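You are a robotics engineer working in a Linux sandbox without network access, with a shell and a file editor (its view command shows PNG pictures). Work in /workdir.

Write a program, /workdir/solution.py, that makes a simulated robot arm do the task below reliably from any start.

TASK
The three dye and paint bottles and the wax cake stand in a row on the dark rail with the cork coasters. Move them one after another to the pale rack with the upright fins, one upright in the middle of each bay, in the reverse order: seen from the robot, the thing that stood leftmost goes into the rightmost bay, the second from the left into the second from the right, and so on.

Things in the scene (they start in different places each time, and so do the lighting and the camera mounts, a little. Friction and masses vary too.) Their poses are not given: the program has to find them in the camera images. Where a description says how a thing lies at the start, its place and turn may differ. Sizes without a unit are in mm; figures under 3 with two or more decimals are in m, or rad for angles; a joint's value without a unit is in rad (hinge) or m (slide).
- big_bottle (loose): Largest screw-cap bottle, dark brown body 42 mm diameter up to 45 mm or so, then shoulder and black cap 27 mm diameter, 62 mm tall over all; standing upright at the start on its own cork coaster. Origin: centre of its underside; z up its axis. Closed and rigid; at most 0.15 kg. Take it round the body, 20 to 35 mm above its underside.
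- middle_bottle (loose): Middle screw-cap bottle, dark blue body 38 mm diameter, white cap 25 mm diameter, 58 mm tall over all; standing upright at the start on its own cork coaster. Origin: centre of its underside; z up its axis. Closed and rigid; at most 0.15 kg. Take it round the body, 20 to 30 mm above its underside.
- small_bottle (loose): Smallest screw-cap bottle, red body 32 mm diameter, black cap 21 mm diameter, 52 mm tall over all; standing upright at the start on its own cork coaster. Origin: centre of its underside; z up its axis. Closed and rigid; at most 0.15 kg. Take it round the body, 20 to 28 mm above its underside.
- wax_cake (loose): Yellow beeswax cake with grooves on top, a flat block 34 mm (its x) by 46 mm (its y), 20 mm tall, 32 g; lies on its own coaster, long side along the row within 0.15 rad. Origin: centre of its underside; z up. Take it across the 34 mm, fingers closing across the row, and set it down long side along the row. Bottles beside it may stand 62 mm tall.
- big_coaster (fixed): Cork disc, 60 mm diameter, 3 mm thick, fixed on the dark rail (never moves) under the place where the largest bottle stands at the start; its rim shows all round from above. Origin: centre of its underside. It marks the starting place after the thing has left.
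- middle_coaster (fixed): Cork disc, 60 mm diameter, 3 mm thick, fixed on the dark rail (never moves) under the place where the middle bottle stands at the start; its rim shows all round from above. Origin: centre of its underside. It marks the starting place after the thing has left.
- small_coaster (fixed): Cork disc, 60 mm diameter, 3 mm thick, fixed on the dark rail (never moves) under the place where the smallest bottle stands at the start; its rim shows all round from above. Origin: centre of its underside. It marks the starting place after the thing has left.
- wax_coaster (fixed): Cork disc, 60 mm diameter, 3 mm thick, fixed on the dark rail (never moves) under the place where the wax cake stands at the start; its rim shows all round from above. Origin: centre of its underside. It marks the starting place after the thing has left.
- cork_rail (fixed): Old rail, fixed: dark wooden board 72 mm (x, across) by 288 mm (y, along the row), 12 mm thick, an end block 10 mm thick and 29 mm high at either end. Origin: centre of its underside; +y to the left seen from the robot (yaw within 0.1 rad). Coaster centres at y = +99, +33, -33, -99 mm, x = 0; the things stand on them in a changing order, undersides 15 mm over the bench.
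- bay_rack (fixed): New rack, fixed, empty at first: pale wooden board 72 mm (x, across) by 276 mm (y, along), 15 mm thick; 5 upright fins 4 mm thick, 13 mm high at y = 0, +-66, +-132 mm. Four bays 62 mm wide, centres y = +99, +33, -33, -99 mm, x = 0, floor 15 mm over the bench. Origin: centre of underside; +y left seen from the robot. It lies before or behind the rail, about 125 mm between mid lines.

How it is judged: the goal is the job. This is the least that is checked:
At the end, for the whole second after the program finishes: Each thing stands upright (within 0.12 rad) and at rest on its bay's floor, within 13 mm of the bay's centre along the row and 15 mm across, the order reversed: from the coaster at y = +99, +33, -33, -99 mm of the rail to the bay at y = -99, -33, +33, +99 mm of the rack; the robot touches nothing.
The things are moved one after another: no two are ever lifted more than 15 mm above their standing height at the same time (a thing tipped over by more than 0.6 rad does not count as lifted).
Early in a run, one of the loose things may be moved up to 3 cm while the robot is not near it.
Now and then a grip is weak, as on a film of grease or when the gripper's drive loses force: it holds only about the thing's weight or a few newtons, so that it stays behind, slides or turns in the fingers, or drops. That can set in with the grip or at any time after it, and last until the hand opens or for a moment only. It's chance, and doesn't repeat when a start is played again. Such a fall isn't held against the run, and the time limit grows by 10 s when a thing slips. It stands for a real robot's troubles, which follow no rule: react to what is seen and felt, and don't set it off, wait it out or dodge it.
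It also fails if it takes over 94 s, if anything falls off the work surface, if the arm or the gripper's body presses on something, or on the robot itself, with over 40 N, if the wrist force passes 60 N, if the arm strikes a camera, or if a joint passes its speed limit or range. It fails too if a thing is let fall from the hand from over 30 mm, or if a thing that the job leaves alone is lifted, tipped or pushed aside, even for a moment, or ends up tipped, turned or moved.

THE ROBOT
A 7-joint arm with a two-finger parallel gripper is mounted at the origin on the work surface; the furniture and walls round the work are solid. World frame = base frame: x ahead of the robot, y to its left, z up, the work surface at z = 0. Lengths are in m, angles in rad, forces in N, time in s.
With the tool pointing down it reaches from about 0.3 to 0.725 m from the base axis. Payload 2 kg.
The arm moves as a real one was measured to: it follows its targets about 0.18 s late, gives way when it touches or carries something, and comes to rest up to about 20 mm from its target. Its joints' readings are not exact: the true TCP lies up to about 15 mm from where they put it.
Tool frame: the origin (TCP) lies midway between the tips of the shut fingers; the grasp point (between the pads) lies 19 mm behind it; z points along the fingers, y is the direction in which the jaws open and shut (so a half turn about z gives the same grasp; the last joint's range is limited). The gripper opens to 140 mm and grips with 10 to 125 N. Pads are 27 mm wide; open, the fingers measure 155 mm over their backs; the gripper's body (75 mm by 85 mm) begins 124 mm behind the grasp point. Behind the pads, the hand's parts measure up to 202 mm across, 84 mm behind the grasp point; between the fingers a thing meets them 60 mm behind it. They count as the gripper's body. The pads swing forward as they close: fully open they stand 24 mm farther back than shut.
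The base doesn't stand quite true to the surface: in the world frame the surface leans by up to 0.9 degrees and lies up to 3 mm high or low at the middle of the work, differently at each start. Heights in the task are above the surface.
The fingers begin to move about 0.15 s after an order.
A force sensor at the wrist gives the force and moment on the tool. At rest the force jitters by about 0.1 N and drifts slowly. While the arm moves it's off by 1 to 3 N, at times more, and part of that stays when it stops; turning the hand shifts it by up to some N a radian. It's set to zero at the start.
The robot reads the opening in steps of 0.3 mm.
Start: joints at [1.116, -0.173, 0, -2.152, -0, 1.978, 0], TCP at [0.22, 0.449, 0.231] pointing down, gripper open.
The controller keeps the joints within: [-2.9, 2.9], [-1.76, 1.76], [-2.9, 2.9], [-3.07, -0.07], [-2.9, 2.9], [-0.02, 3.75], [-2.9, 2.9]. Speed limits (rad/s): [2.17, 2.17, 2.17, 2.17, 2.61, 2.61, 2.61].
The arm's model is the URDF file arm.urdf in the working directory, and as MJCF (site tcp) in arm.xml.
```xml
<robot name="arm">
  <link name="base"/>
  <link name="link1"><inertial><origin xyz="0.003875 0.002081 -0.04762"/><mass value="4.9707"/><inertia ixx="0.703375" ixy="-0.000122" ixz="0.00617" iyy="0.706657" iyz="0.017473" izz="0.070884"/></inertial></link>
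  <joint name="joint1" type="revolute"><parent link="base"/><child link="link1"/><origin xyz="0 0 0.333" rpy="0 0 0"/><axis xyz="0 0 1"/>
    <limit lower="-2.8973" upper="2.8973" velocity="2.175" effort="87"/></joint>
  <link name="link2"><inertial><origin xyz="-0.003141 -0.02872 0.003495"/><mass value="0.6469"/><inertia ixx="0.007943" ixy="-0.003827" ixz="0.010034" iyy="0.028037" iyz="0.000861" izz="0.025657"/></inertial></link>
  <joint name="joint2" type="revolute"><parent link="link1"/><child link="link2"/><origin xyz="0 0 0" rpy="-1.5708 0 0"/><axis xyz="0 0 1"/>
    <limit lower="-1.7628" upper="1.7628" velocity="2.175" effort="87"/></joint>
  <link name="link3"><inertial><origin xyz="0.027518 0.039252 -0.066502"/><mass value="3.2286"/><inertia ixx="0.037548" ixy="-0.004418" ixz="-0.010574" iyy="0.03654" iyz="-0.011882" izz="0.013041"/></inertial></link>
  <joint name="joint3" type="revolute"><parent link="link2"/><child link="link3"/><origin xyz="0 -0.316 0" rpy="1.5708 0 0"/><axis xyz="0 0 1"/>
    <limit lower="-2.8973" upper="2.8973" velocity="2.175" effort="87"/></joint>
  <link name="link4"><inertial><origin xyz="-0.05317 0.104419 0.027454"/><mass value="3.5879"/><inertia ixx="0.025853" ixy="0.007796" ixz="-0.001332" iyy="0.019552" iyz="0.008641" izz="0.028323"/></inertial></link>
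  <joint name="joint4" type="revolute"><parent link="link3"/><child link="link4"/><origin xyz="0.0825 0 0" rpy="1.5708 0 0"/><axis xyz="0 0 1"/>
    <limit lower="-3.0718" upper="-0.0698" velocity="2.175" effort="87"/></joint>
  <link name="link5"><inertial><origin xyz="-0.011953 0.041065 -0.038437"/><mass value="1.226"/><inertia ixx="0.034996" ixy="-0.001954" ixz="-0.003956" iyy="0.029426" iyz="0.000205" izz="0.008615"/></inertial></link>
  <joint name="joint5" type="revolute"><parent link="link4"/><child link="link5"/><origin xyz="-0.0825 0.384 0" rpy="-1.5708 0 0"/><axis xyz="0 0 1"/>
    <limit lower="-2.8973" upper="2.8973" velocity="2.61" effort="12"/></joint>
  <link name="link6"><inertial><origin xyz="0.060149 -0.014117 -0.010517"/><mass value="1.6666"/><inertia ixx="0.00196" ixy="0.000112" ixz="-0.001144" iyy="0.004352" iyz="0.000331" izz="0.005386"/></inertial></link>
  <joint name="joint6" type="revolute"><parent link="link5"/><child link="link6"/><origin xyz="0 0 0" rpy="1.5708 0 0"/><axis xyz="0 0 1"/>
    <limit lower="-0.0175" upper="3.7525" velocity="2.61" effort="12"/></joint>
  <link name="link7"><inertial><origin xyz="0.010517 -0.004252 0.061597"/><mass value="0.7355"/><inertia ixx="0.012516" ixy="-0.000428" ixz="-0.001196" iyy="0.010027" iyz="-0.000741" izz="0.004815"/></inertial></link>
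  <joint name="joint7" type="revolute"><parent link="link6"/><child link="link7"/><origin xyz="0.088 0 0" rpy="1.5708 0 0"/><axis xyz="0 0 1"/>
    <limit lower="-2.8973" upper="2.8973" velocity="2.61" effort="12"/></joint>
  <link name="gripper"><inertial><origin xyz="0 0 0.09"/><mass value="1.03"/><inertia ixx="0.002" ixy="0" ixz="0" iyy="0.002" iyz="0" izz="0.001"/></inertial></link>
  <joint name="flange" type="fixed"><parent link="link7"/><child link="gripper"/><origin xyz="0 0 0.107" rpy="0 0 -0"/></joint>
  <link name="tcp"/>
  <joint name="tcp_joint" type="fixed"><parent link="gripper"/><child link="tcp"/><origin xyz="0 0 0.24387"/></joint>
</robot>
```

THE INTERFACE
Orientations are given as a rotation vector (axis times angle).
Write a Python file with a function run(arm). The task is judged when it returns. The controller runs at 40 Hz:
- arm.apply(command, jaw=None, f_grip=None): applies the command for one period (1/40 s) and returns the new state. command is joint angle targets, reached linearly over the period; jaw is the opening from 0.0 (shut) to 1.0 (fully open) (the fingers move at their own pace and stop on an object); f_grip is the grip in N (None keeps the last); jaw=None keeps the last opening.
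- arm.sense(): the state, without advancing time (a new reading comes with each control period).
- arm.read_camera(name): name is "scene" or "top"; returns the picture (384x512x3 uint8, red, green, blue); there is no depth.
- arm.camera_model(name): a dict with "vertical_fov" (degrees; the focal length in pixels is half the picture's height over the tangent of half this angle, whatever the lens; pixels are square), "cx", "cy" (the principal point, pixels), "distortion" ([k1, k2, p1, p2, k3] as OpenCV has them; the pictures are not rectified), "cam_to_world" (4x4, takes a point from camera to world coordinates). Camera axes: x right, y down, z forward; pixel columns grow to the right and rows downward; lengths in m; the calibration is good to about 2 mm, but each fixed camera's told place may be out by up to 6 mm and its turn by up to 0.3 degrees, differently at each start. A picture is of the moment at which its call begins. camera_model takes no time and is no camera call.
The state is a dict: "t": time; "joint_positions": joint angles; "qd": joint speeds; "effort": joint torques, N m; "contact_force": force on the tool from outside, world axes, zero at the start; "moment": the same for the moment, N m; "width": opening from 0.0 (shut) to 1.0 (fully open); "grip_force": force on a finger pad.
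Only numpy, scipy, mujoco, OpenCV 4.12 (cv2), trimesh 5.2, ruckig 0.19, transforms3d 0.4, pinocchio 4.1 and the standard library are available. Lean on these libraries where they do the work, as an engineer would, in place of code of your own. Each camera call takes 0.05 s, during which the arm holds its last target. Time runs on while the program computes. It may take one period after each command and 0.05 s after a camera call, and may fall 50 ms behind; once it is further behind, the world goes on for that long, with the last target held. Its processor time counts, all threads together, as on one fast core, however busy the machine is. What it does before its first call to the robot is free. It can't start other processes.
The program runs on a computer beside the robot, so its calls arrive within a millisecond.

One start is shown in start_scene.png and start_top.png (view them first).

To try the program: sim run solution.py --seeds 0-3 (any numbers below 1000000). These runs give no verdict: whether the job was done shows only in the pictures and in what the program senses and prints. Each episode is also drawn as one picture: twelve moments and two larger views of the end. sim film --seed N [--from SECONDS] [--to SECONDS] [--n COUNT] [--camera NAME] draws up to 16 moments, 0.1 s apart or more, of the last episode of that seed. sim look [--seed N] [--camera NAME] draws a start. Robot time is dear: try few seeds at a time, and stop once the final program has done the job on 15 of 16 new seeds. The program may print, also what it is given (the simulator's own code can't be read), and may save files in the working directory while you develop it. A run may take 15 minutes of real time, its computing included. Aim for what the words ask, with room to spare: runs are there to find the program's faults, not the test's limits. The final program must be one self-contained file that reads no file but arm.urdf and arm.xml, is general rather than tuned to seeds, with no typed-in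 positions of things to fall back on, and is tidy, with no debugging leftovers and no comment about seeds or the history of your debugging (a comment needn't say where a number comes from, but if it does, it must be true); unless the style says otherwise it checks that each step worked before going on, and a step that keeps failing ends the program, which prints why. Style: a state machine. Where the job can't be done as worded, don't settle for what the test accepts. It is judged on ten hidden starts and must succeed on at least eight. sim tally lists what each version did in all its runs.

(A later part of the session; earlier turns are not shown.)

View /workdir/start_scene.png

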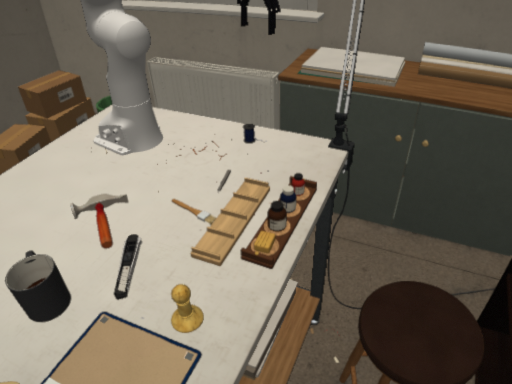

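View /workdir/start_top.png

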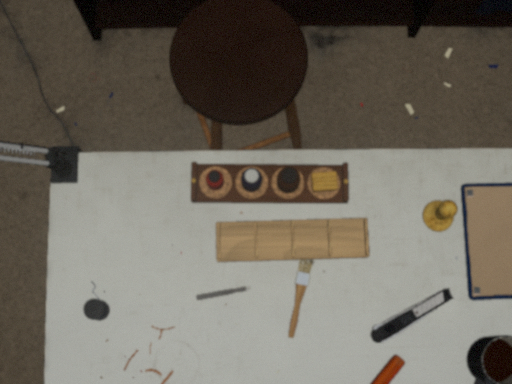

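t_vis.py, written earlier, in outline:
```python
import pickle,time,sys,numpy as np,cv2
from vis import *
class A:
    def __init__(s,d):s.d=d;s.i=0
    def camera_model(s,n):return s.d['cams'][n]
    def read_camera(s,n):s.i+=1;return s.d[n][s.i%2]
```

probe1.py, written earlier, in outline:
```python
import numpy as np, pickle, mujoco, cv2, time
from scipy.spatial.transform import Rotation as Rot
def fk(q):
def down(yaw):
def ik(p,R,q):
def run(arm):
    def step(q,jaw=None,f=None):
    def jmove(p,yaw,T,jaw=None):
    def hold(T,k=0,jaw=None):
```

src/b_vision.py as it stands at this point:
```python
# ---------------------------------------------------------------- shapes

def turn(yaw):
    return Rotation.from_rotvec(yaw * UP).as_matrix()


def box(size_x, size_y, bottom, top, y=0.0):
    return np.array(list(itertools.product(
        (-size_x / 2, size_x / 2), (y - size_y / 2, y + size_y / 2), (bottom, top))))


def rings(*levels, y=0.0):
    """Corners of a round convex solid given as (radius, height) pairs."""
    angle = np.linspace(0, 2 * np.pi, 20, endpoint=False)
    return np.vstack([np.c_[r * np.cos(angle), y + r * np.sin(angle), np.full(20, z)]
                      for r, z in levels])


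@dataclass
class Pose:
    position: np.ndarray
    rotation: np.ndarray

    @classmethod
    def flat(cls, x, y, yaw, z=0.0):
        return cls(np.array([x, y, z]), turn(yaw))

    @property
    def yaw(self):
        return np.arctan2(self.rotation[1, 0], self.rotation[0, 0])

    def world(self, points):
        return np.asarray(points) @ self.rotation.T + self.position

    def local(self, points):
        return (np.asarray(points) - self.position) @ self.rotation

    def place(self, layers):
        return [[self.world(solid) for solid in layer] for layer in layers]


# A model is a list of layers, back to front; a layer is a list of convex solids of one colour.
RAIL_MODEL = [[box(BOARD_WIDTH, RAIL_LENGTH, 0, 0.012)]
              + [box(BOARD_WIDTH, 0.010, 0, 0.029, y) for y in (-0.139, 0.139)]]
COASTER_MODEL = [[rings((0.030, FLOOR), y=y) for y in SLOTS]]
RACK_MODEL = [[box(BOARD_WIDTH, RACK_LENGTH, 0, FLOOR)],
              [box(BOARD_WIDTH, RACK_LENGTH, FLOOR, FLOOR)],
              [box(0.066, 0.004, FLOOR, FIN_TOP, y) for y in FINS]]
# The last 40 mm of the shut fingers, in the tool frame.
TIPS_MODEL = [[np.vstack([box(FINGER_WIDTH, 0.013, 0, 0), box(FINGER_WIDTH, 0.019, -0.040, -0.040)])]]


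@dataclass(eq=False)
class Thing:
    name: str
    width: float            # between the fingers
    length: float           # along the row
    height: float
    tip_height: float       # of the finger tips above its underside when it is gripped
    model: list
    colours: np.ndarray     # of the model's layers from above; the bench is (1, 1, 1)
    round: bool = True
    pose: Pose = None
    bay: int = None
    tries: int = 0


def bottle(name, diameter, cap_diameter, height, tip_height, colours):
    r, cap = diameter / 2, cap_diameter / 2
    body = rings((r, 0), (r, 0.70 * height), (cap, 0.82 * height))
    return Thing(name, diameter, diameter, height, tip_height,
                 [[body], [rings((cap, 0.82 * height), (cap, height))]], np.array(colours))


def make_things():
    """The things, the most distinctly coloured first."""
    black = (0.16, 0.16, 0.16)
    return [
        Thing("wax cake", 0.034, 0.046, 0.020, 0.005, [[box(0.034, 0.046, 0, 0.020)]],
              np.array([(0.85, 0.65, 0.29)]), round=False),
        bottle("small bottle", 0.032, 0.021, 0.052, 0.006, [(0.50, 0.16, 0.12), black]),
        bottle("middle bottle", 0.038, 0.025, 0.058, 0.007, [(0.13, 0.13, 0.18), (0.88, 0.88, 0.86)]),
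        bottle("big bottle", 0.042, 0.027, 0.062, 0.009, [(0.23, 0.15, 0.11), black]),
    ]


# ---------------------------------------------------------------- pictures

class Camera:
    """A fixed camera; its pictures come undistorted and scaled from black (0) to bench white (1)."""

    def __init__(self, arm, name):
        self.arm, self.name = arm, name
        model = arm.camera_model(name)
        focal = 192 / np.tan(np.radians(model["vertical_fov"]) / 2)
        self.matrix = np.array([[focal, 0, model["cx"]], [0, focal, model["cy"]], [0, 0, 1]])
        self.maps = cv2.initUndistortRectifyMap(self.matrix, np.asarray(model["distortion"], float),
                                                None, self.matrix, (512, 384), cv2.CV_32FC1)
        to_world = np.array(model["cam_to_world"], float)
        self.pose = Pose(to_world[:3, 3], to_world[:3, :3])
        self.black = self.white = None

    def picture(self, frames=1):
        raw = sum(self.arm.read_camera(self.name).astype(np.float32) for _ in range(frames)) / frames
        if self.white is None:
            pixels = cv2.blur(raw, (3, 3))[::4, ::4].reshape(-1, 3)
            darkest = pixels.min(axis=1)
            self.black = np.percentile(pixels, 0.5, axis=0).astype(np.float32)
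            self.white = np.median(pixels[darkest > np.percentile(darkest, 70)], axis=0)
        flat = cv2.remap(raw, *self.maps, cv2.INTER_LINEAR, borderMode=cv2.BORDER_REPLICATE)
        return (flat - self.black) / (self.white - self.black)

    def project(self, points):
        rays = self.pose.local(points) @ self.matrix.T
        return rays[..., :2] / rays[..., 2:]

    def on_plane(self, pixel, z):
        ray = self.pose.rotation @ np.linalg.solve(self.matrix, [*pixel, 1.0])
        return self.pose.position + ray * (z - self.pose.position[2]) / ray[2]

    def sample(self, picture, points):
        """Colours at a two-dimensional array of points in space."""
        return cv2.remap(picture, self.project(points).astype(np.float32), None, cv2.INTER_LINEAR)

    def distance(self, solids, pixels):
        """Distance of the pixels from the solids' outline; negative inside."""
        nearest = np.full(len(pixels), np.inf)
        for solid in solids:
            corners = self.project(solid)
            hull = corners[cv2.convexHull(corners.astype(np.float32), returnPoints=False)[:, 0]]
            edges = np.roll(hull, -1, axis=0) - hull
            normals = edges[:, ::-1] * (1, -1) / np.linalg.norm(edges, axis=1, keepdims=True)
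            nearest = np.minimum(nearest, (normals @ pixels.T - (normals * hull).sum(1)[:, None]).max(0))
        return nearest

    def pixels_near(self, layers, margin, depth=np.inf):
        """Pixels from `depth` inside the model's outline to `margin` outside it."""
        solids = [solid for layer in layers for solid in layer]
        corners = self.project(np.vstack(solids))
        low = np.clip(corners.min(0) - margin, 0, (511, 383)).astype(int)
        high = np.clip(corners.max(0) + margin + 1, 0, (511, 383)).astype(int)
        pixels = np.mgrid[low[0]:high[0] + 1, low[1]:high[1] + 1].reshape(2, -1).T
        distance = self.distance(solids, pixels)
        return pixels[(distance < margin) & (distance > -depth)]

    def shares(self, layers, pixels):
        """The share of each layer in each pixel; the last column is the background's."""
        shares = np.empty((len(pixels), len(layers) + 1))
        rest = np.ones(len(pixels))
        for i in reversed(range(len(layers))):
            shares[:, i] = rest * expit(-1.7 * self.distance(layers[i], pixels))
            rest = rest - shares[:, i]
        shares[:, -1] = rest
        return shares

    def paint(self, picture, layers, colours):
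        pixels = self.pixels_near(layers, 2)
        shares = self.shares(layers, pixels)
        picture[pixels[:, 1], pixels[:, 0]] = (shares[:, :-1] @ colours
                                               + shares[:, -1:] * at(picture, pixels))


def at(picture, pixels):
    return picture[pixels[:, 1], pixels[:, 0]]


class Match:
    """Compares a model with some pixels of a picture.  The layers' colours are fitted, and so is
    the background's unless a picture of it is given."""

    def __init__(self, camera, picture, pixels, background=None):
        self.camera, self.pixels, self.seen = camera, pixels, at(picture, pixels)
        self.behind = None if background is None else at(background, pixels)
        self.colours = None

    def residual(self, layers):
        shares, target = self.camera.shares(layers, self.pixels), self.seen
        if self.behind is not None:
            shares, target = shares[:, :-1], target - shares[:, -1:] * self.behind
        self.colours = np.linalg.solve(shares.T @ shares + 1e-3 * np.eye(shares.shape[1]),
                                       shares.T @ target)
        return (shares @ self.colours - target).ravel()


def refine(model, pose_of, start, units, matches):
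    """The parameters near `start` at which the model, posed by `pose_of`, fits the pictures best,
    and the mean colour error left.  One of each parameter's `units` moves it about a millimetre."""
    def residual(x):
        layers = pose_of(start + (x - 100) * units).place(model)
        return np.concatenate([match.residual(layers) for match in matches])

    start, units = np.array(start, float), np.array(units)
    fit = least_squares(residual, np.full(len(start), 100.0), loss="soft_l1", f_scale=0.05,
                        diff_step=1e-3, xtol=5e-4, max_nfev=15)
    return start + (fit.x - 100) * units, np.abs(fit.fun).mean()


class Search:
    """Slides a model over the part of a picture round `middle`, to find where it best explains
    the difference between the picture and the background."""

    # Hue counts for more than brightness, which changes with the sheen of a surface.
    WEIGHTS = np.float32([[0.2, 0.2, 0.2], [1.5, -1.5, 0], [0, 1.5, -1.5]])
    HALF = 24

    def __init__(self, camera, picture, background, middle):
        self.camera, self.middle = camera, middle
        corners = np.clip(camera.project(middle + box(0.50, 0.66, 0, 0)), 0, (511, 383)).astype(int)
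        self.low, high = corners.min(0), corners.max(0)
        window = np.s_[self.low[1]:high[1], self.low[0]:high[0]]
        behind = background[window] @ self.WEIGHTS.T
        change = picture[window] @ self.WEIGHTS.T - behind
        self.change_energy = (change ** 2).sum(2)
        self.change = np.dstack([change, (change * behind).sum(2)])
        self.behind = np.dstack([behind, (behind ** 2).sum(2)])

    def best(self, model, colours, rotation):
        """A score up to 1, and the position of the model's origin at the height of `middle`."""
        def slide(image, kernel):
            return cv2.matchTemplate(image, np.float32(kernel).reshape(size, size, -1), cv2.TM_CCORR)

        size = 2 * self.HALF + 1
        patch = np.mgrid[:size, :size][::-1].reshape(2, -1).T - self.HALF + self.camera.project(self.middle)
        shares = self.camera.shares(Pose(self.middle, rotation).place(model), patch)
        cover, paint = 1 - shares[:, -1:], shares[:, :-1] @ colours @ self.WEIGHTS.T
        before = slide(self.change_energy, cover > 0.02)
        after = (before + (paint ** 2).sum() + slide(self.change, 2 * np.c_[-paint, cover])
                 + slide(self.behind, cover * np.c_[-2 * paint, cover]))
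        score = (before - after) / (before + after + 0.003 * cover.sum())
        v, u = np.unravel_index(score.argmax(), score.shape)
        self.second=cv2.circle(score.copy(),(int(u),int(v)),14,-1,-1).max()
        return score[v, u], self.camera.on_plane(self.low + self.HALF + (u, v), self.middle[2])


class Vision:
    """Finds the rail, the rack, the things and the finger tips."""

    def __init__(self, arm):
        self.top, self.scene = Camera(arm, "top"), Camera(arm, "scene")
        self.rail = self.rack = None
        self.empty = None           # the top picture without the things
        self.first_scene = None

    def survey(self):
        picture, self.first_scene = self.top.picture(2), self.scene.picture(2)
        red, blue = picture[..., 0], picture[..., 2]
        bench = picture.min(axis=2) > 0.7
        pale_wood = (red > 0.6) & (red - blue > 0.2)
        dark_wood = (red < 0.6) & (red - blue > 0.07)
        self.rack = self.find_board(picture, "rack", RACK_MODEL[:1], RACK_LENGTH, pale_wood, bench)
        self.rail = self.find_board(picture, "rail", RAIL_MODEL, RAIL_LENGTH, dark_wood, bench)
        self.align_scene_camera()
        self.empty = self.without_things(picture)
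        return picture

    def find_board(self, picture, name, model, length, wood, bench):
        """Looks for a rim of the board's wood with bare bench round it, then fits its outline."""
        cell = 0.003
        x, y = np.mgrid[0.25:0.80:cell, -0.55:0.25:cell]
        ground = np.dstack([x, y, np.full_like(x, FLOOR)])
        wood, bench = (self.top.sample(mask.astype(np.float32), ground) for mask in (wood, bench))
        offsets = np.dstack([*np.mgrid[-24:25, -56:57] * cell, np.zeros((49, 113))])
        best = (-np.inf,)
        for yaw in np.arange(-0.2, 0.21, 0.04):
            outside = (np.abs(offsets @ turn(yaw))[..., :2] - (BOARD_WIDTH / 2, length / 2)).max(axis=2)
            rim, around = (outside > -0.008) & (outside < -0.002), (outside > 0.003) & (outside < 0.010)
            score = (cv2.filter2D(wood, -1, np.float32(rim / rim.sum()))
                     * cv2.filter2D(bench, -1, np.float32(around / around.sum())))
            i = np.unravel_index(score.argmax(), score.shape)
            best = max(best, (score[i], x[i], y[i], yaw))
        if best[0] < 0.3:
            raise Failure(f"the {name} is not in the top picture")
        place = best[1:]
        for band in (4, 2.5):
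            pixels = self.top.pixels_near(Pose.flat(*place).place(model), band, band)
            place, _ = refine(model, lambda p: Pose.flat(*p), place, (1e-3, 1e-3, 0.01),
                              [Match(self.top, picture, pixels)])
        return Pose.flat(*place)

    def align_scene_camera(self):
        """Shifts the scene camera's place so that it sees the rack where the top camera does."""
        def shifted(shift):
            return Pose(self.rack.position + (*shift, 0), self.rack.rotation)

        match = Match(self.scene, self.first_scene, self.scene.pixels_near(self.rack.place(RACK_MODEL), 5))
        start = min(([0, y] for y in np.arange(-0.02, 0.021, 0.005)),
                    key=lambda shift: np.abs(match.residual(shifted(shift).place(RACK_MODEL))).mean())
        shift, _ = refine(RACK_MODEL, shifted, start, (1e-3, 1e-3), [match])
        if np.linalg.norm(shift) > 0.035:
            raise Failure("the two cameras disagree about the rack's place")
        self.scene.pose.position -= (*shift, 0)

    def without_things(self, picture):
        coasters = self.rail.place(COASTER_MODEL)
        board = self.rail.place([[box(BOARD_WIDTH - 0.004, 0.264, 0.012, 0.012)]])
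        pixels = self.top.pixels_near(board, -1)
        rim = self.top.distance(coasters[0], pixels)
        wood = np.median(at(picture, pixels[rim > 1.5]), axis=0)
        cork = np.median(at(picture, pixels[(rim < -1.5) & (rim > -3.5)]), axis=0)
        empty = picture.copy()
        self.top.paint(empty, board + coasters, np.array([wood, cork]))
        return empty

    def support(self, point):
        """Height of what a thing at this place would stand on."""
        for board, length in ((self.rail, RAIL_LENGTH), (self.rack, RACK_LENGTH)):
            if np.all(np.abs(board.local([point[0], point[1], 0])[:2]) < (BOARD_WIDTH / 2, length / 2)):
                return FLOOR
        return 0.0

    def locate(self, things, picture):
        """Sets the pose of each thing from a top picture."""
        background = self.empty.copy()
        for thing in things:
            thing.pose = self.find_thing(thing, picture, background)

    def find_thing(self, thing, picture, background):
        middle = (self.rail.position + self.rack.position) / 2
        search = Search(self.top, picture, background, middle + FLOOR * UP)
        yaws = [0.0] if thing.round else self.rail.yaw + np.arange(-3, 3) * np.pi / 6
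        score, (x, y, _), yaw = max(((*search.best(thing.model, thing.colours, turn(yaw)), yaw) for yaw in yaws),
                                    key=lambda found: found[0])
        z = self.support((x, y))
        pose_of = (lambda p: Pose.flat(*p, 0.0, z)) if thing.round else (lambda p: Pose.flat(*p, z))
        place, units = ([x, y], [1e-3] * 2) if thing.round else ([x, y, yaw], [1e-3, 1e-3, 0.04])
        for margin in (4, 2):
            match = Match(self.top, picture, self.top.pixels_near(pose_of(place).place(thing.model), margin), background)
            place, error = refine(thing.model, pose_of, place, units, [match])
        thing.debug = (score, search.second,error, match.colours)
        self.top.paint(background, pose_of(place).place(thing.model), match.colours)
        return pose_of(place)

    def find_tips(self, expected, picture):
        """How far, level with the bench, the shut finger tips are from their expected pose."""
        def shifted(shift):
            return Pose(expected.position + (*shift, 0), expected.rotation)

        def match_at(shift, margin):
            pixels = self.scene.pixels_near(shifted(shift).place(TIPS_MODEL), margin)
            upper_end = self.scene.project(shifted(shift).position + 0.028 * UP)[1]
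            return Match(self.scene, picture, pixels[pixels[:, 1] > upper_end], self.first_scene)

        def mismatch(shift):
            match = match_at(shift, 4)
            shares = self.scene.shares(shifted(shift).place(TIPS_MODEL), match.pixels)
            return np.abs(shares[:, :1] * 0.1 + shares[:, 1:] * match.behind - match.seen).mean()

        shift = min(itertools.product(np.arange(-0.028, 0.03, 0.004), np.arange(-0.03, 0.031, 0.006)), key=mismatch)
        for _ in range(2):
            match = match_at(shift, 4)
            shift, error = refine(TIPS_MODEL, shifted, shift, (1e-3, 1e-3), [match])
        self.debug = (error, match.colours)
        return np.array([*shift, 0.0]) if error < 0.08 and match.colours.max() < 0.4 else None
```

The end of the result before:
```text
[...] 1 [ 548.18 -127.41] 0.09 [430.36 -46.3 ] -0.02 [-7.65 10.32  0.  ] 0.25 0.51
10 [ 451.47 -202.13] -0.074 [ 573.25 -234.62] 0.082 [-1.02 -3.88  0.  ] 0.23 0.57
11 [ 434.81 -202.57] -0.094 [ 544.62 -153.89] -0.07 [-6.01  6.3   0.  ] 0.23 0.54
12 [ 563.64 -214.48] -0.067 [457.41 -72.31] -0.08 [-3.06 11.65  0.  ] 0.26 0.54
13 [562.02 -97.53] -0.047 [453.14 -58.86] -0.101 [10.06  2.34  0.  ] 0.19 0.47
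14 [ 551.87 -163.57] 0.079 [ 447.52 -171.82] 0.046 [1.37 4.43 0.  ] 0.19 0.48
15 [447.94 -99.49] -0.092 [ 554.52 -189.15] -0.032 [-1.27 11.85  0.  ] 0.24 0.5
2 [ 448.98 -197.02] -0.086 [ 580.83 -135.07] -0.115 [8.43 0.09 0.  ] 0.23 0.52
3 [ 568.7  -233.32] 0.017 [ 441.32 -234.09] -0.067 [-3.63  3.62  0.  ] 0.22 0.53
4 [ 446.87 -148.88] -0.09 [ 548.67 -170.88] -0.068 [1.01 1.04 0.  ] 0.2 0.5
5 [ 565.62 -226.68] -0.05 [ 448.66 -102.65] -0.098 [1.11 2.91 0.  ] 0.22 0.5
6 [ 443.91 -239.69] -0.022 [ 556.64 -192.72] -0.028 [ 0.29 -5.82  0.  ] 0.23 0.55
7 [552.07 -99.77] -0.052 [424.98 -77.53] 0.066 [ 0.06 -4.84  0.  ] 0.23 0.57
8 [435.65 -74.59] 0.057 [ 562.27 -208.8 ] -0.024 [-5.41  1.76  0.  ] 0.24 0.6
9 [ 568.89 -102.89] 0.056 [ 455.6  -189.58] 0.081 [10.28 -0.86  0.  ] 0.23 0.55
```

```bash
cd /workdir; cat > src/c_arm.py <<'E'
# ---------------------------------------------------------------- the arm

def pointing_down(yaw):
    """Tool rotation with the jaws opening along the y axis of a frame turned by `yaw`."""
    return turn(yaw) @ np.diag([1.0, -1.0, -1.0])


def ease(u):
    return u ** 3 * (10 - 15 * u + 6 * u * u)


class Robot:
    """Cartesian moves of the TCP in the bench frame, with the arm's lag and friction made up for."""

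    # The arm behaves as a joint spring and damper plus a Cartesian one at the flange.
    JOINT_SPRING, JOINT_DAMPER = np.diag([40, 30, 50, 25, 35, 25, 10]), np.diag([4, 6, 5, 5, 3, 2, 1])
    FLANGE_SPRING, FLANGE_DAMPER = np.diag([400] * 3 + [15] * 3), np.diag([37] * 3 + [2] * 3)
    FRICTION = np.array([0.55, 0.8, 0.55, 0.85, 0.55, 0.6, 0.35])
    TORQUE_BIAS = np.array([-0.35, -1.75, -0.3, 0.75, 0.0, 0.15, 0.0])

    def __init__(self, arm):
        self.arm = arm
        self.model = mujoco.MjModel.from_xml_path("arm.xml")
        self.data = mujoco.MjData(self.model)
        self.offset = np.zeros(3)       # TCP by the joints' readings, less its place in the bench frame
        self.integral = np.zeros(7)
        self.jaw = 1.0
        self.state = arm.sense()
        self.stop()

    @property
    def opening(self):
        return self.state["width"] * JAW_RANGE

    @property
    def force(self):
        return np.asarray(self.state["contact_force"])

    @property
    def measured(self):
        return self.forward(self.state["joint_positions"])

    @property
    def target(self):
        return self.forward(self.targets[-1])

    def forward(self, joints):
        self.data.qpos[:] = joints
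        mujoco.mj_fwdPosition(self.model, self.data)
        return Pose(self.data.site_xpos[0] - self.offset, self.data.site_xmat[0].reshape(3, 3).copy())

    def jacobian(self, point):
        jacobian = np.zeros((6, 7))
        mujoco.mj_jac(self.model, self.data, jacobian[:3], jacobian[3:], point, self.model.nbody - 1)
        return jacobian

    def inverse(self, pose, joints):
        """Joint angles near `joints` for a pose, the elbow kept upright; None if out of reach."""
        joints, free = joints.copy(), [0, 1, 3, 4, 5, 6]
        for _ in range(30):
            now = self.forward(joints)
            error = np.r_[pose.position - now.position,
                          Rotation.from_matrix(pose.rotation @ now.rotation.T).as_rotvec()]
            if np.abs(error).max() < 2e-5:
                low, high = self.model.jnt_range.T
                return joints if np.all((joints > low + 0.1) & (joints < high - 0.1)) else None
            step = np.linalg.lstsq(self.jacobian(self.data.site_xpos[0])[:, free], error, rcond=1e-3)[0]
            joints[free] += step / max(1.0, np.abs(step).max() / 0.3)
        return None

    def stop(self):
        """Makes the place where the arm is its target."""
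        self.targets = deque([np.array(self.state["joint_positions"], float)] * 5, maxlen=5)

    def step(self, joints):
        past = self.targets
        past.append(joints)
        speed = (past[-1] - past[-2]) / PERIOD
        acceleration = (past[-1] - 2 * past[-2] + past[-3]) / PERIOD ** 2
        error = (past[0] + past[1]) / 2 - self.state["joint_positions"]
        self.integral = np.clip(self.integral + 1.5 * PERIOD * error, -0.03, 0.03)

        self.forward(joints)
        jacobian = self.jacobian(self.data.xpos[-1])
        torque = np.zeros(7)
        mujoco.mj_mulM(self.model, self.data, torque, acceleration)
        torque += ((self.JOINT_DAMPER + jacobian.T @ self.FLANGE_DAMPER @ jacobian) @ speed
                   + self.FRICTION * np.clip((speed + 5 * error) / 0.02, -1, 1) + self.TORQUE_BIAS)
        lead = np.linalg.solve(self.JOINT_SPRING + jacobian.T @ self.FLANGE_SPRING @ jacobian, torque)
        self.state = self.arm.apply(joints + lead + 0.5 * error + self.integral, self.jaw, GRIP_FORCE)

    def hold(self, seconds):
        for _ in range(round(seconds / PERIOD)):
            self.step(self.targets[-1])

    def step_to(self, pose):
        joints = self.inverse(pose, self.targets[-1])
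        if joints is None or np.abs(joints - self.targets[-1]).max() > 2.0 * PERIOD:
            raise Failure(f"the arm can't move through {np.round(pose.position, 3)}")
        self.step(joints)

    def move(self, *points, rotation=None, speed=0.5, limit=20.0):
        """Moves smoothly along a line of points, turning to `rotation` on the way.  Stops and
        returns False if the force on the hand changes by more than `limit`."""
        start, force = self.target, self.force
        rotation = start.rotation if rotation is None else rotation
        points = np.vstack([start.position, *points])
        along = np.r_[0, np.cumsum(np.linalg.norm(np.diff(points, axis=0), axis=1) + 1e-9)]
        turning = Rotation.from_matrix([start.rotation, rotation])
        slerp, angle = Slerp([0, 1], turning), (turning[0].inv() * turning[1]).magnitude()
        duration = max(1.875 * along[-1] / speed, 2.2 * np.sqrt(along[-1]), 1.875 * angle / 1.4, 0.2)
        for u in np.clip(ease(np.linspace(0, 1, int(duration / PERIOD) + 2)[1:]), 0, 1):
            position = np.array([np.interp(u * along[-1], along, axis) for axis in points.T])
            self.step_to(Pose(position, slerp(u).as_matrix()))
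            if np.linalg.norm(self.force - force) > limit:
                self.stop()
                return False
        return True

    def lower_to_contact(self, lowest):
        """Lowers the hand slowly until something bears on it; False if it gets to `lowest` first."""
        pose, speed, base = self.target, 0.0, self.force[2]
        while pose.position[2] > lowest:
            speed = min(speed + 0.2 * PERIOD, 0.022)
            pose.position[2] -= speed * PERIOD
            self.step_to(pose)
            if self.force[2] - base > 3.5:
                self.stop()
                return True
            base += 0.03 * (self.force[2] - base)
        return False

    def open_to(self, opening):
        self.jaw = opening / JAW_RANGE

    def wait_for_fingers(self):
        self.hold(0.25)
        for _ in range(20):
            before = self.opening
            self.hold(0.075)
            if abs(self.opening - before) < 0.0005:
                return

    def across(self, yaw):
        """Rotation of a hand that points down and closes along the x axis of a frame turned by `yaw`."""
        return pointing_down((yaw - np.pi / 2 + 2.5) % np.pi - 2.5)


E
cat > rec.py <<'E'

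import pickle,time
class Rec:
    def __init__(s,arm): s.arm=arm;s.log=[];s.pics=[];s.notes=[];s.cams={c:arm.camera_model(c) for c in('top','scene')};s.t=0
    def apply(s,*a): st=s.arm.apply(*a);s.log.append(dict(st,jaw=a[1]));s.t=st['t'];return st
    def sense(s): return s.arm.sense()
    def camera_model(s,n): return s.cams[n]
    def read_camera(s,n): p=s.arm.read_camera(n);s.pics.append((s.t,n,p));return p
    def save(s,tag):
        k=int(s.cams['top']['cam_to_world'][0,3]*1e8)%1000000
        pickle.dump(dict(log=s.log,pics=s.pics,cams=s.cams),open(f'data/{tag}_{k}.pkl','wb'));print('saved',k)
E
cat > p2.py <<'E'
def run(arm):
    np.set_printoptions(precision=1,suppress=True)
    a=Rec(arm);V=Vision(a);R=Robot(a);V.survey()
    bay=V.rack.world([0,SLOTS[1],FLOOR]);R.open_to(0)
    R.move(bay+.1*UP,rotation=pointing_down(V.rack.yaw));R.move(bay+.035*UP,speed=.2);R.hold(.1)
    print(R.lower_to_contact(-.01),R.force,R.state['t']);R.hold(.1);print(R.force)
    R.offset[2]=R.measured.position[2]-FLOOR;print('dz',R.offset*1e3)
    def look(n):
        R.hold(.3);m=R.measured;print(n,'track',(m.position-R.target.position)*1e3,'tips',np.round(V.find_tips(m,V.scene.picture(2))*1e3,1),np.round(V.debug[0],3),V.debug[1]*100)
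    R.move(bay+.02*UP);look('up')
    R.move(bay+.04*UP);look('up40')
    R.move(bay+.02*UP);look('down')
    R.move(bay+.025*UP,rotation=R.across(V.rack.yaw));look('turned')
    for y in (SLOTS[3],SLOTS[0]):
        b=V.rack.world([0,y,FLOOR]);R.move(b+.025*UP);look(y)
        R.lower_to_contact(0);R.hold(.1);print('z',(R.measured.position[2]-FLOOR)*1e3);R.move(b+.025*UP);look('up')
    R.move(b+.1*UP)
    b=V.rail.world([0,.19,FLOOR]);R.move(b+.1*UP);R.move(b+.025*UP,speed=.2);look('rail end')
    R.lower_to_contact(-.01);R.hold(.1);print('z',(R.measured.position[2])*1e3);R.move(b+.025*UP)
    a.save('p2')
E
cat src/a_head.py src/b_vision.py src/c_arm.py rec.py p2.py > probe2.py; sim run probe2.py --seeds 0-2
```

```text
seed 0: ran (22.75 s, 0.07 s of it while the program computed)
  peaks (forces smoothed over 0.04 s; joint_speed as a share of its limit): {'wrist_N': 8.38, 'joint_speed': 0.54}
  printed:
    True [-0.8 -1.1  7.4] 4.75
    [-0.5 -1.3  5.2]
    dz [ 0.   0.  10.1]
    up track [ 1.7 -0.9 -0.8] tips [-1.9 12.1  0. ] 0.019 [[14.9 16.7 16.5]]
    up40 track [ 0.9 -0.6  1.4] tips [-1.7 12.9  0. ] 0.022 [[14.7 17.  17.1]]
    down track [-0.8 -0.1 -0.7] tips [-2.  12.6  0. ] 0.019 [[15.3 17.1 16.9]]
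    turned track [ 0.3  0.1 -0.9] tips [-1.8 13.6  0. ] 0.028 [[15.2 16.8 16.4]]
    -0.099 track [ 1.2  0.8 -0.3] tips [ 0.3 10.4  0. ] 0.036 [[16.  17.2 16.5]]
    z -0.4814373538807315
    up track [ 0.9 -0.1 -0.7] tips [ 0.1 10.7  0. ] 0.033 [[16.3 17.4 16.7]]
    0.099 track [-1.9 -0.4 -0.1] tips [-2.9 16.4  0. ] 0.033 [[13.8 16.2 16.5]]
    z 0.40651406637354226
    up track [ 0.7 -0.4  0.1] tips [-3.  16.6  0. ] 0.034 [[13.3 15.8 16. ]]
    rail end track [ 0.4  0.7 -0.2] tips [-6.2 16.4  0. ] 0.044 [[16.  18.6 19. ]]
    z -0.8122126294814319
    saved 101698
seed 1: ran (22.37 s, 0.14 s of it while the program computed)
  peaks (forces smoothed over 0.04 s; joint_speed as a share of its limit): {'wrist_N': 9.9, 'joint_speed': 0.56}
  printed:
    True [-6.  -0.2 20.7] 4.4917
    [-3.  -0.3  5.1]
    dz [0.  0.  5.8]
    up track [ 1.4 -0.6 -0.2] tips [-12.3  17.2   0. ] 0.05 [[5.1 5.8 6.5]]
    up40 track [ 0.8 -0.5  1.2] tips [-11.9  15.7   0. ] 0.052 [[5.1 5.9 6.7]]
    down track [-0.8 -0.3 -1. ] tips [-12.2  16.9   0. ] 0.051 [[4.8 5.6 6.2]]
    turned track [-0.1  0.  -0.7] tips [-12.3  17.8   0. ] 0.059 [[4.6 5.5 6.3]]
    -0.099 track [0.2 0.4 0.2] tips [-10.   18.4   0. ] 0.061 [[4.9 5.9 7. ]]
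    z 0.4607117471767952
    up track [0.9 0.1 0.1] tips [-9.9 18.4  0. ] 0.057 [[4.3 5.2 6.3]]
    0.099 track [-1.7 -0.3  0.6] tips [-12.8  16.4   0. ] 0.054 [[4.3 5.6 6.9]]
    z -0.009083943642101966
    up track [1.5 0.1 0.5] tips [-13.1  17.    0. ] 0.055 [[4.2 5.6 7. ]]
    rail end track [ 1.   1.3 -0.3] tips [-12.3  16.1   0. ] 0.057 [[4.6 5.8 6.9]]
    z -0.018871450264038026
    saved 698843
seed 2: ran (23.04 s, 0.09 s of it while the program computed)
  peaks (forces smoothed over 0.04 s; joint_speed as a share of its limit): {'wrist_N': 9.34, 'joint_speed': 0.54}
  printed:
    True [-4.3  0.1  6.4] 4.9167
    [-1.7 -0.   3.4]
    dz [0.  0.  7.4]
    up track [ 1.7 -0.9 -0.9] tips [-0. 13.  0.] 0.033 [[2.6 3.6 4.2]]
    up40 track [ 0.9 -0.5  1.5] tips [ 0.9 12.9  0. ] 0.041 [[2.9 4.  4.8]]
    down track [-0.8 -0.  -0.6] tips [ 0.1 13.2  0. ] 0.036 [[2.6 3.7 4.5]]
    turned track [ 0.2  0.1 -0.9] tips [ 0.4 14.4  0. ] 0.046 [[3.3 4.2 5. ]]
    -0.099 track [0.6 1.2 0.2] tips [ 2.6 14.1  0. ] 0.059 [[3.5 4.5 5.4]]
    z -1.1858637549314877
    up track [ 0.8 -0.1 -0.6] tips [ 2.8 13.8  0. ] 0.056 [[3.6 4.6 5.4]]
    0.099 track [-1.4 -0.4 -0.4] tips [-0.6 14.8  0. ] 0.046 [[2.4 3.7 4.8]]
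    z 0.639809669669894
    up track [ 0.9 -0.1  0.1] tips [-0.7 15.4  0. ] 0.049 [[2.5 3.8 5.1]]
    rail end track [ 0.3  0.2 -0.1] tips [-1.9 14.5  0. ] 0.063 [[4.2 5.3 6.3]]
    z -1.0392757357991083
    saved 313171
seed 0 drawn, picture: /workdir/pics/film_37_0.png
seed 1 drawn, picture: /workdir/pics/film_37_1.png
seed 2 drawn, picture: /workdir/pics/film_37_2.png
3 run
```

```bash
cd /workdir; cat src/a_head.py src/b_vision.py src/c_arm.py > vis.py; cat > v5.py <<'E'
from t_vis import *
from probe1 import fk
d=pickle.load(open('data/p1.pkl','rb'));P={p['n']:p for p in d['pics']}
class B(A):
    def read_camera(s,n):return P[s.k][n]
a=B(d);a.k='start';V=Vision(a);V.survey();o=[]
for k in 'abge':
    a.k=k;p,R=fk(P[k]['s']['joint_positions']);T=Pose(p,R)
    L=T.place(TIPS_MODEL if k=='e' else [[box(.027,.0075,-.089,-.024,y) for y in(-.0737,.0737)]])
    c=T.world([0,0 if k=='e' else .074,-.04]);print(k,p)
    o.append(np.vstack([draw(V.top,V.top.picture(),L,c,50,50,8),draw(V.scene,V.scene.picture(),L,c,50,50,8)]))
cv2.imwrite('m.png',np.hstack(o))
E
python v5.py
```

View /workdir/m.png

```text
a [ 0.42 -0.    0.2 ]
b [0.42 0.06 0.05]
g [ 0.52 -0.15  0.13]
e [0.42 0.06 0.01]
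```

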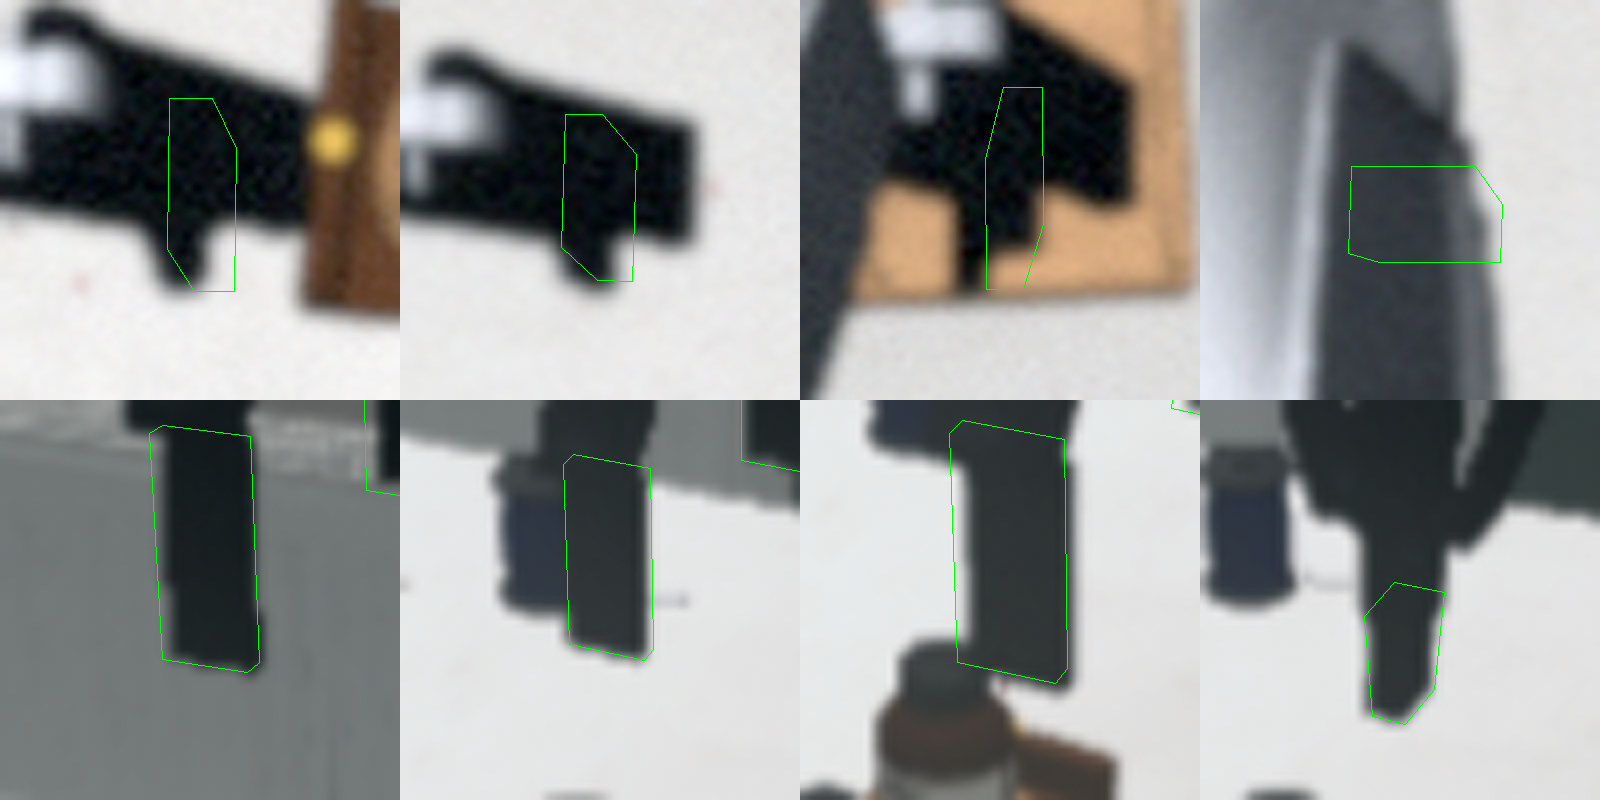

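```bash
cd /workdir; python - <<'E'
s=open('src/b_vision.py').read()
s+='''class Watch:
    """Follows a gripped thing in the scene camera, to see whether it goes where the hand goes."""

    SAGS = np.arange(0, 0.041, 0.002)

    def __init__(self, camera, thing, earlier, hand):
        self.camera, self.hand, self.origin = camera, hand, thing.pose.position
        layers = thing.pose.place(thing.model)
        sideways = np.cross(self.origin - camera.pose.position, UP)
        sideways /= np.linalg.norm(sideways)
        # An upright strip of the thing's lower part and of what lies below, clear of the nearer finger.
        self.strip = (np.arange(-0.062, 0.25 * thing.height, 0.002)[:, None, None] * UP
                      + np.arange(-0.010, 0.003, 0.003)[:, None] * sideways)
        points = self.origin + self.strip
        self.cover = 1 - camera.shares(layers, camera.project(points).reshape(-1, 2))[:, -1]
        self.cover = self.cover.reshape(*points.shape[:2], 1)
        self.looks = camera.sample(camera.picture(), points)
        in_front = np.median(self.looks[(self.cover[..., 0] > 0.02) & (self.cover[..., 0] < 0.2)], axis=0)
        self.background = earlier.copy()
        pixels = camera.pixels_near(layers, 1.5)
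        self.background[pixels[:, 1], pixels[:, 0]] = in_front

    def sag(self, hand):
        """How far the thing is below the place where it was gripped."""
        points = self.origin + hand - self.hand + self.strip
        seen, behind = (self.camera.sample(p, points) for p in (self.camera.picture(), self.background))
        costs = []
        for shift in range(len(self.SAGS)):
            rows = np.minimum(np.arange(len(points)) + shift, len(points) - 1)
            expected = self.cover[rows] * self.looks[rows] + (1 - self.cover[rows]) * behind
            costs.append(np.minimum(np.linalg.norm(seen - expected, axis=2), 0.3).mean())
        self.debug = (round(self.SAGS[np.argmin(costs)]*1e3), round(float(costs[0]),3), round(float(min(costs)),3))
        return self.SAGS[np.argmin(costs)]


'''
open('src/b_vision.py','w').write(s)
E
cat > src/d_job.py <<'E'
# ---------------------------------------------------------------- the job

CARRY_HEIGHT = FIN_TOP + 0.010      # of a carried thing's underside
CLEAR_HEIGHT = 0.100                # finger tips at this height pass over every bottle
JAW_MARGIN = 0.034                  # the fingers open this much wider than the thing
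MAX_TRIES = 4


def route(start, end, thing, others):
    """The shortest of a family of curves that takes a carried thing past the others, or None."""
    u = np.linspace(0, 1, 41)[:, None]
    weights = np.hstack([(1 - u) ** 3, 3 * u * (1 - u) ** 2, 3 * u * u * (1 - u), u ** 3])
    handles = [start + (end - start) * (x, y, 0) + (dx, 0, 0)
               for x in np.linspace(0, 1, 4) for y in np.linspace(0, 1, 4) for dx in (0, -0.07)]
    curves = weights @ np.array([(start, a, b, end) for a, b in itertools.product(handles, repeat=2)])
    gap = np.full(curves.shape[:2], 0.018)
    for other in others:
        apart = np.linalg.norm((curves - other.pose.position)[..., :2], axis=2)
        gap = np.minimum(gap, apart - thing.reach - other.reach)
    needed = np.minimum(gap[:, :1] + 0.1 * u.T, gap[:, -1:] + 0.1 * (1 - u.T)).clip(max=0.016) - 0.001
    lengths = np.linalg.norm(np.diff(curves, axis=1), axis=2).sum(1)
    lengths[np.any(gap < needed, axis=1)] = np.inf
    return curves[lengths.argmin()] if np.isfinite(lengths.min()) else None


class Job:
    """A state machine: each state is a method that does one step, checks it and returns the next."""

    def __init__(self, arm):
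        self.robot, self.vision = Robot(arm), Vision(arm)
        self.things = make_things()
        self.thing = None           # the one being moved
        self.scene = None           # the scene picture of the last look
        self.watch = None

    def run(self):
        state = self.survey
        try:
            while state is not None:
                state = state()
            self.say("done: every thing stands in its bay")
        except Failure as failure:
            self.say(f"gave up in state '{state.__name__}': {failure}")

    def say(self, text):
        print(f"{self.robot.state['t']:5.1f} s  {text}")

    def bay(self, index):
        return self.vision.rack.world([0, SLOTS[index], FLOOR])

    def in_bay(self, thing):
        off = self.vision.rack.local(thing.pose.position) - (0, SLOTS[thing.bay], FLOOR)
        return abs(off[0]) < 0.010 and abs(off[1]) < 0.009

    def rise(self):
        position = self.robot.target.position
        if position[2] < CLEAR_HEIGHT - 0.005:
            self.go([*position[:2], CLEAR_HEIGHT], speed=0.3)

    def go(self, *points, **how):
        if not self.robot.move(*points, **how):
            raise Failure("the hand ran into something")

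    def survey(self):
        """Finds the boards and the things, and gives each thing its bay."""
        self.vision.locate(self.things, self.vision.survey())
        coasters = self.vision.rail.world(SLOTS[:, None] * (0, 1, 0) + FLOOR * UP)
        apart = np.array([np.linalg.norm(coasters - thing.pose.position, axis=1) for thing in self.things])
        for i, coaster in zip(*linear_sum_assignment(apart)):
            if apart[i, coaster] > 0.045:
                raise Failure(f"the {self.things[i].name} is not on the rail")
            self.things[i].bay = len(SLOTS) - 1 - coaster
        return self.calibrate

    def calibrate(self):
        """Touches a bay's floor for the hand's height, then finds the finger tips above it."""
        robot, spot = self.robot, self.bay(1)
        robot.open_to(0.0)
        self.go([*spot[:2], CLEAR_HEIGHT + 0.015], rotation=pointing_down(self.vision.rack.yaw))
        self.go(spot + 0.028 * UP, speed=0.2)
        robot.hold(0.1)
        if not robot.lower_to_contact(FLOOR - 0.025):
            raise Failure("the fingers didn't meet the rack's floor")
        robot.hold(0.1)
        robot.offset[2] += robot.measured.position[2] - FLOOR
        self.go(spot + 0.020 * UP)
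        robot.hold(0.2)
        shift = self.vision.find_tips(robot.measured, self.vision.scene.picture(2))
        if shift is None:
            raise Failure("the finger tips are not in the scene picture")
        robot.offset -= shift
        print('offset',np.round(robot.offset*1e3,1),self.vision.debug[0])
        return self.look

    def look(self):
        """Takes the arm out of the picture, finds the things and picks the next one to move."""
        rail, rack = self.vision.rail.position, self.vision.rack.position
        self.rise()
        self.go([min(rail[0], rack[0]) - 0.03, max(rail[1], rack[1]) + 0.22, CLEAR_HEIGHT + 0.015],
                rotation=self.robot.across(0.0))
        self.robot.hold(0.2)
        picture, self.scene = self.vision.top.picture(2), self.vision.scene.picture()
        self.vision.locate(self.things, picture)
        for t in self.things: print('   ',t.name,np.round((self.vision.rack.local(t.pose.position)-(0,SLOTS[t.bay],FLOOR))*1e3,1),np.round(t.debug[:3],2))
        waiting = [thing for thing in self.things if not self.in_bay(thing)]
        if not waiting:
            return None
        # Starting at the scene camera's end of the rail keeps the carried thing in plain view.
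        self.thing = min(waiting, key=lambda thing: thing.bay)
        self.thing.tries += 1
        if self.thing.tries > MAX_TRIES:
            raise Failure(f"the {self.thing.name} is still not in its bay after {MAX_TRIES} tries")
        return self.approach

    def approach(self):
        thing = self.thing
        self.say(f"moving the {thing.name} to bay {thing.bay + 1} from the left")
        self.robot.open_to(thing.width + JAW_MARGIN)
        yaw = self.vision.rail.yaw if thing.round else thing.pose.yaw
        self.go([*thing.pose.position[:2], CLEAR_HEIGHT], rotation=self.robot.across(yaw))
        return self.grasp

    def grasp(self):
        robot, thing = self.robot, self.thing
        if not robot.move(thing.pose.position + thing.tip_height * UP, speed=0.17, limit=8.0):
            self.say("the fingers met something on the way down")
            return self.look
        robot.hold(0.15)
        robot.open_to(0.0)
        robot.wait_for_fingers()
        print('    grip',round(robot.opening*1e3,1),robot.state['grip_force'],np.round(robot.force,1))
        if abs(robot.opening - thing.width) > 0.005:
            self.say(f"the fingers closed to {robot.opening * 1000:.0f} mm, not on the {thing.name}")
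            return self.release
        self.watch = Watch(self.vision.scene, thing, self.scene, robot.measured.position)
        return self.lift

    def lift(self):
        robot, thing = self.robot, self.thing
        self.go([*thing.pose.position[:2], CARRY_HEIGHT + thing.tip_height])
        robot.hold(0.1)
        sag=self.watch.sag(robot.measured.position)
        print('    lift',self.watch.debug,round(robot.opening*1e3,1),robot.state['grip_force'])
        if sag > 0.007:
            self.say(f"the {thing.name} stayed behind")
            return self.set_down
        return self.carry

    def carry(self):
        robot, thing = self.robot, self.thing
        start = robot.target.position
        end = np.array([*self.bay(thing.bay)[:2], start[2]])
        path = route(start, end, thing, [other for other in self.things if other is not thing])
        if path is None: raise Failure("no route")
        self.go(*path[1:], rotation=robot.across(self.vision.rack.yaw), speed=0.35)
        robot.hold(0.15)
        sag=self.watch.sag(robot.measured.position)
        print('    carried',self.watch.debug,round(robot.opening*1e3,1),robot.state['grip_force'])
        return self.set_down

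    def set_down(self):
        c=self.robot.lower_to_contact(FLOOR + self.thing.tip_height - 0.006)
        print('    down',c,np.round((self.robot.measured.position-self.bay(self.thing.bay)-self.thing.tip_height*UP)*1e3,1),np.round(self.robot.force,1))
        return self.release

    def release(self):
        self.robot.open_to(self.thing.width + JAW_MARGIN)
        self.robot.wait_for_fingers()
        return self.look


def run(arm):
    Job(arm).run()
E
python - <<'E'
s=open('/workdir/src/b_vision.py').read()
s=s.replace("    tries: int = 0\n",'''    tries: int = 0

    @property
    def reach(self):
        """Radius of its footprint."""
        return self.width / 2 if self.round else np.hypot(self.width, self.length) / 2
''')
open('/workdir/src/b_vision.py','w').write(s)
E
cat > p3.py <<'E'
class J(Job):
    def look(s):
        n=Job.look(s)
        if getattr(s,'hand',None) is not None:
            print('TRUTH minus hand',np.round((s.b.pose.position-s.hand)*1e3,1));return None
        s.thing=s.b=s.things[2];return n
    def release(s):
        R=s.robot;R.open_to(.085);R.wait_for_fingers();b=s.bay(s.thing.bay)
        R.move(b+.02*UP,rotation=pointing_down(s.vision.rack.yaw));R.hold(.3);R.open_to(0);R.wait_for_fingers();R.hold(.3);s.hand=R.measured.position
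        R.open_to(.075);R.wait_for_fingers();return s.look
def run(arm):
    a=Rec(arm);J(a).run();a.save('p3')
E
cat src/*.py rec.py p3.py > probe3.py; sim run probe3.py --seeds 0-3
```

```text
seed 0: ran (23.74 s, 1.32 s of it while the program computed)
  peaks (forces smoothed over 0.04 s; joint_speed as a share of its limit): {'wrist_N': 5.41, 'joint_speed': 0.66}
  printed:
    offset [  1.9 -12.1  10.1] 0.01820983567202108
        wax cake [-137.8 -278.     0. ] [ 0.84 -0.3   0.04]
        small bottle [-120.6  -15.4    0. ] [0.72 0.23 0.05]
        middle bottle [-128.8 -147.3    0. ] [0.82 0.48 0.05]
        big bottle [-110.5  116.1    0. ] [0.9  0.65 0.04]
      8.7 s  moving the middle bottle to bay 2 from the left
        grip 35.7 39.35884933186571 [ 0.7 -3.  -1.3]
        lift (0, 0.05, 0.05) 35.7 39.365606109386135
        carried (0, 0.07, 0.07) 35.7 39.35791915954724
        down True [-0.4  1.1  1.9] [-1.6 -3.1  5. ]
        wax cake [-137.7 -278.     0. ] [ 0.84 -0.23  0.04]
        small bottle [-120.6  -15.5    0. ] [0.72 0.23 0.05]
        middle bottle [ 3.8 -4.4  0. ] [0.85 0.48 0.07]
        big bottle [-110.5  116.1    0. ] [0.9  0.65 0.04]
    TRUTH minus hand [  3.   -4.6 -21.3]
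     22.0 s  done: every thing stands in its bay
    saved 101698
seed 1: ran (20.39 s, 1.19 s of it while the program computed)
  peaks (forces smoothed over 0.04 s; joint_speed as a share of its limit): {'wrist_N': 8.25, 'joint_speed': 0.78}
  printed:
    offset [ 12.2 -17.1   5.8] 0.050187291300482426
        wax cake [ 122.2 -144.7    0. ] [ 0.65 -0.23  0.05]
        small bottle [ 129.7 -275.7    0. ] [0.69 0.36 0.06]
        middle bottle [110.5 118.6   0. ] [0.88 0.49 0.06]
        big bottle [117.8 -13.3   0. ] [0.93 0.4  0.05]
      8.3 s  moving the middle bottle to bay 4 from the left
        grip 35.0 39.296165564978196 [-1.1  1.3 -1. ]
        lift (22, 0.09, 0.069) 35.0 39.28219259849641
     12.1 s  the middle bottle stayed behind
        down True [112.8 116.1  -0.9] [-4.6  1.6 10.4]
     19.1 s  gave up in state 'look': the arm can't move through [ 0.416 -0.007  0.106]
    saved 698843
seed 2: ran (24.33 s, 1.41 s of it while the program computed)
  peaks (forces smoothed over 0.04 s; joint_speed as a share of its limit): {'wrist_N': 5.93, 'joint_speed': 0.66}
  printed:
    offset [  0.1 -13.1   7.5] 0.03316654701522979
        wax cake [-121.4 -141.5    0. ] [ 0.78 -0.24  0.04]
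        small bottle [-127.4  120.4    0. ] [0.7  0.31 0.06]
        middle bottle [-120.4 -275.5    0. ] [0.75 0.46 0.06]
        big bottle [-124.3  -11.     0. ] [0.89 0.68 0.05]
      8.7 s  moving the middle bottle to bay 1 from the left
        grip 35.3 39.3076715542702 [-0.2 -0.1 -1.6]
        lift (0, 0.078, 0.078) 35.3 39.290841157198884
        carried (0, 0.074, 0.074) 35.3 39.29354244028218
        down True [-0.4  1.6  3.6] [-4.2 -0.5 10.4]
        wax cake [-121.4 -141.8    0. ] [ 0.78 -0.16  0.04]
        small bottle [-127.4  120.3    0. ] [0.69 0.31 0.06]
        middle bottle [ 2.3 -3.9  0. ] [0.84 0.46 0.07]
        big bottle [-124.3  -10.9    0. ] [0.89 0.68 0.05]
    TRUTH minus hand [  1.   -4.  -21.2]
     22.5 s  done: every thing stands in its bay
    saved 313171
seed 3: ran (23.94 s, 1.34 s of it while the program computed)
  peaks (forces smoothed over 0.04 s; joint_speed as a share of its limit): {'wrist_N': 8.1, 'joint_speed': 0.68}
  printed:
    offset [ 3.8 -4.8  2.4] 0.061784345869341624
        wax cake [125.5  75.4   0. ] [ 0.74 -0.19  0.05]
        small bottle [ 134.2 -188.     0. ] [0.71 0.24 0.06]
        middle bottle [130.6 -57.3   0. ] [0.85 0.5  0.07]
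        big bottle [119.9 207.    0. ] [0.87 0.63 0.06]
      9.0 s  moving the middle bottle to bay 2 from the left
        grip 35.3 39.344889899439295 [-0.1 -0.7 -1.3]
        lift (0, 0.087, 0.087) 35.3 39.3528907264772
        carried (0, 0.083, 0.083) 35.3 39.35882661065989
        down True [-0.3  0.2 -4.7] [-4.5 -1.3 13.7]
        wax cake [125.6  75.6   0. ] [ 0.74 -0.18  0.05]
        small bottle [ 134.2 -188.     0. ] [0.71 0.24 0.06]
        middle bottle [ 1.3 -2.7  0. ] [0.76 0.5  0.09]
        big bottle [119.9 207.    0. ] [0.87 0.63 0.06]
    TRUTH minus hand [  0.8  -2.5 -20.8]
     22.2 s  done: every thing stands in its bay
    saved 184609
seed 0 drawn, picture: /workdir/pics/film_41_0.png
seed 1 drawn, picture: /workdir/pics/film_41_1.png
seed 2 drawn, picture: /workdir/pics/film_41_2.png
seed 3 drawn, picture: /workdir/pics/film_41_3.png
4 run
```

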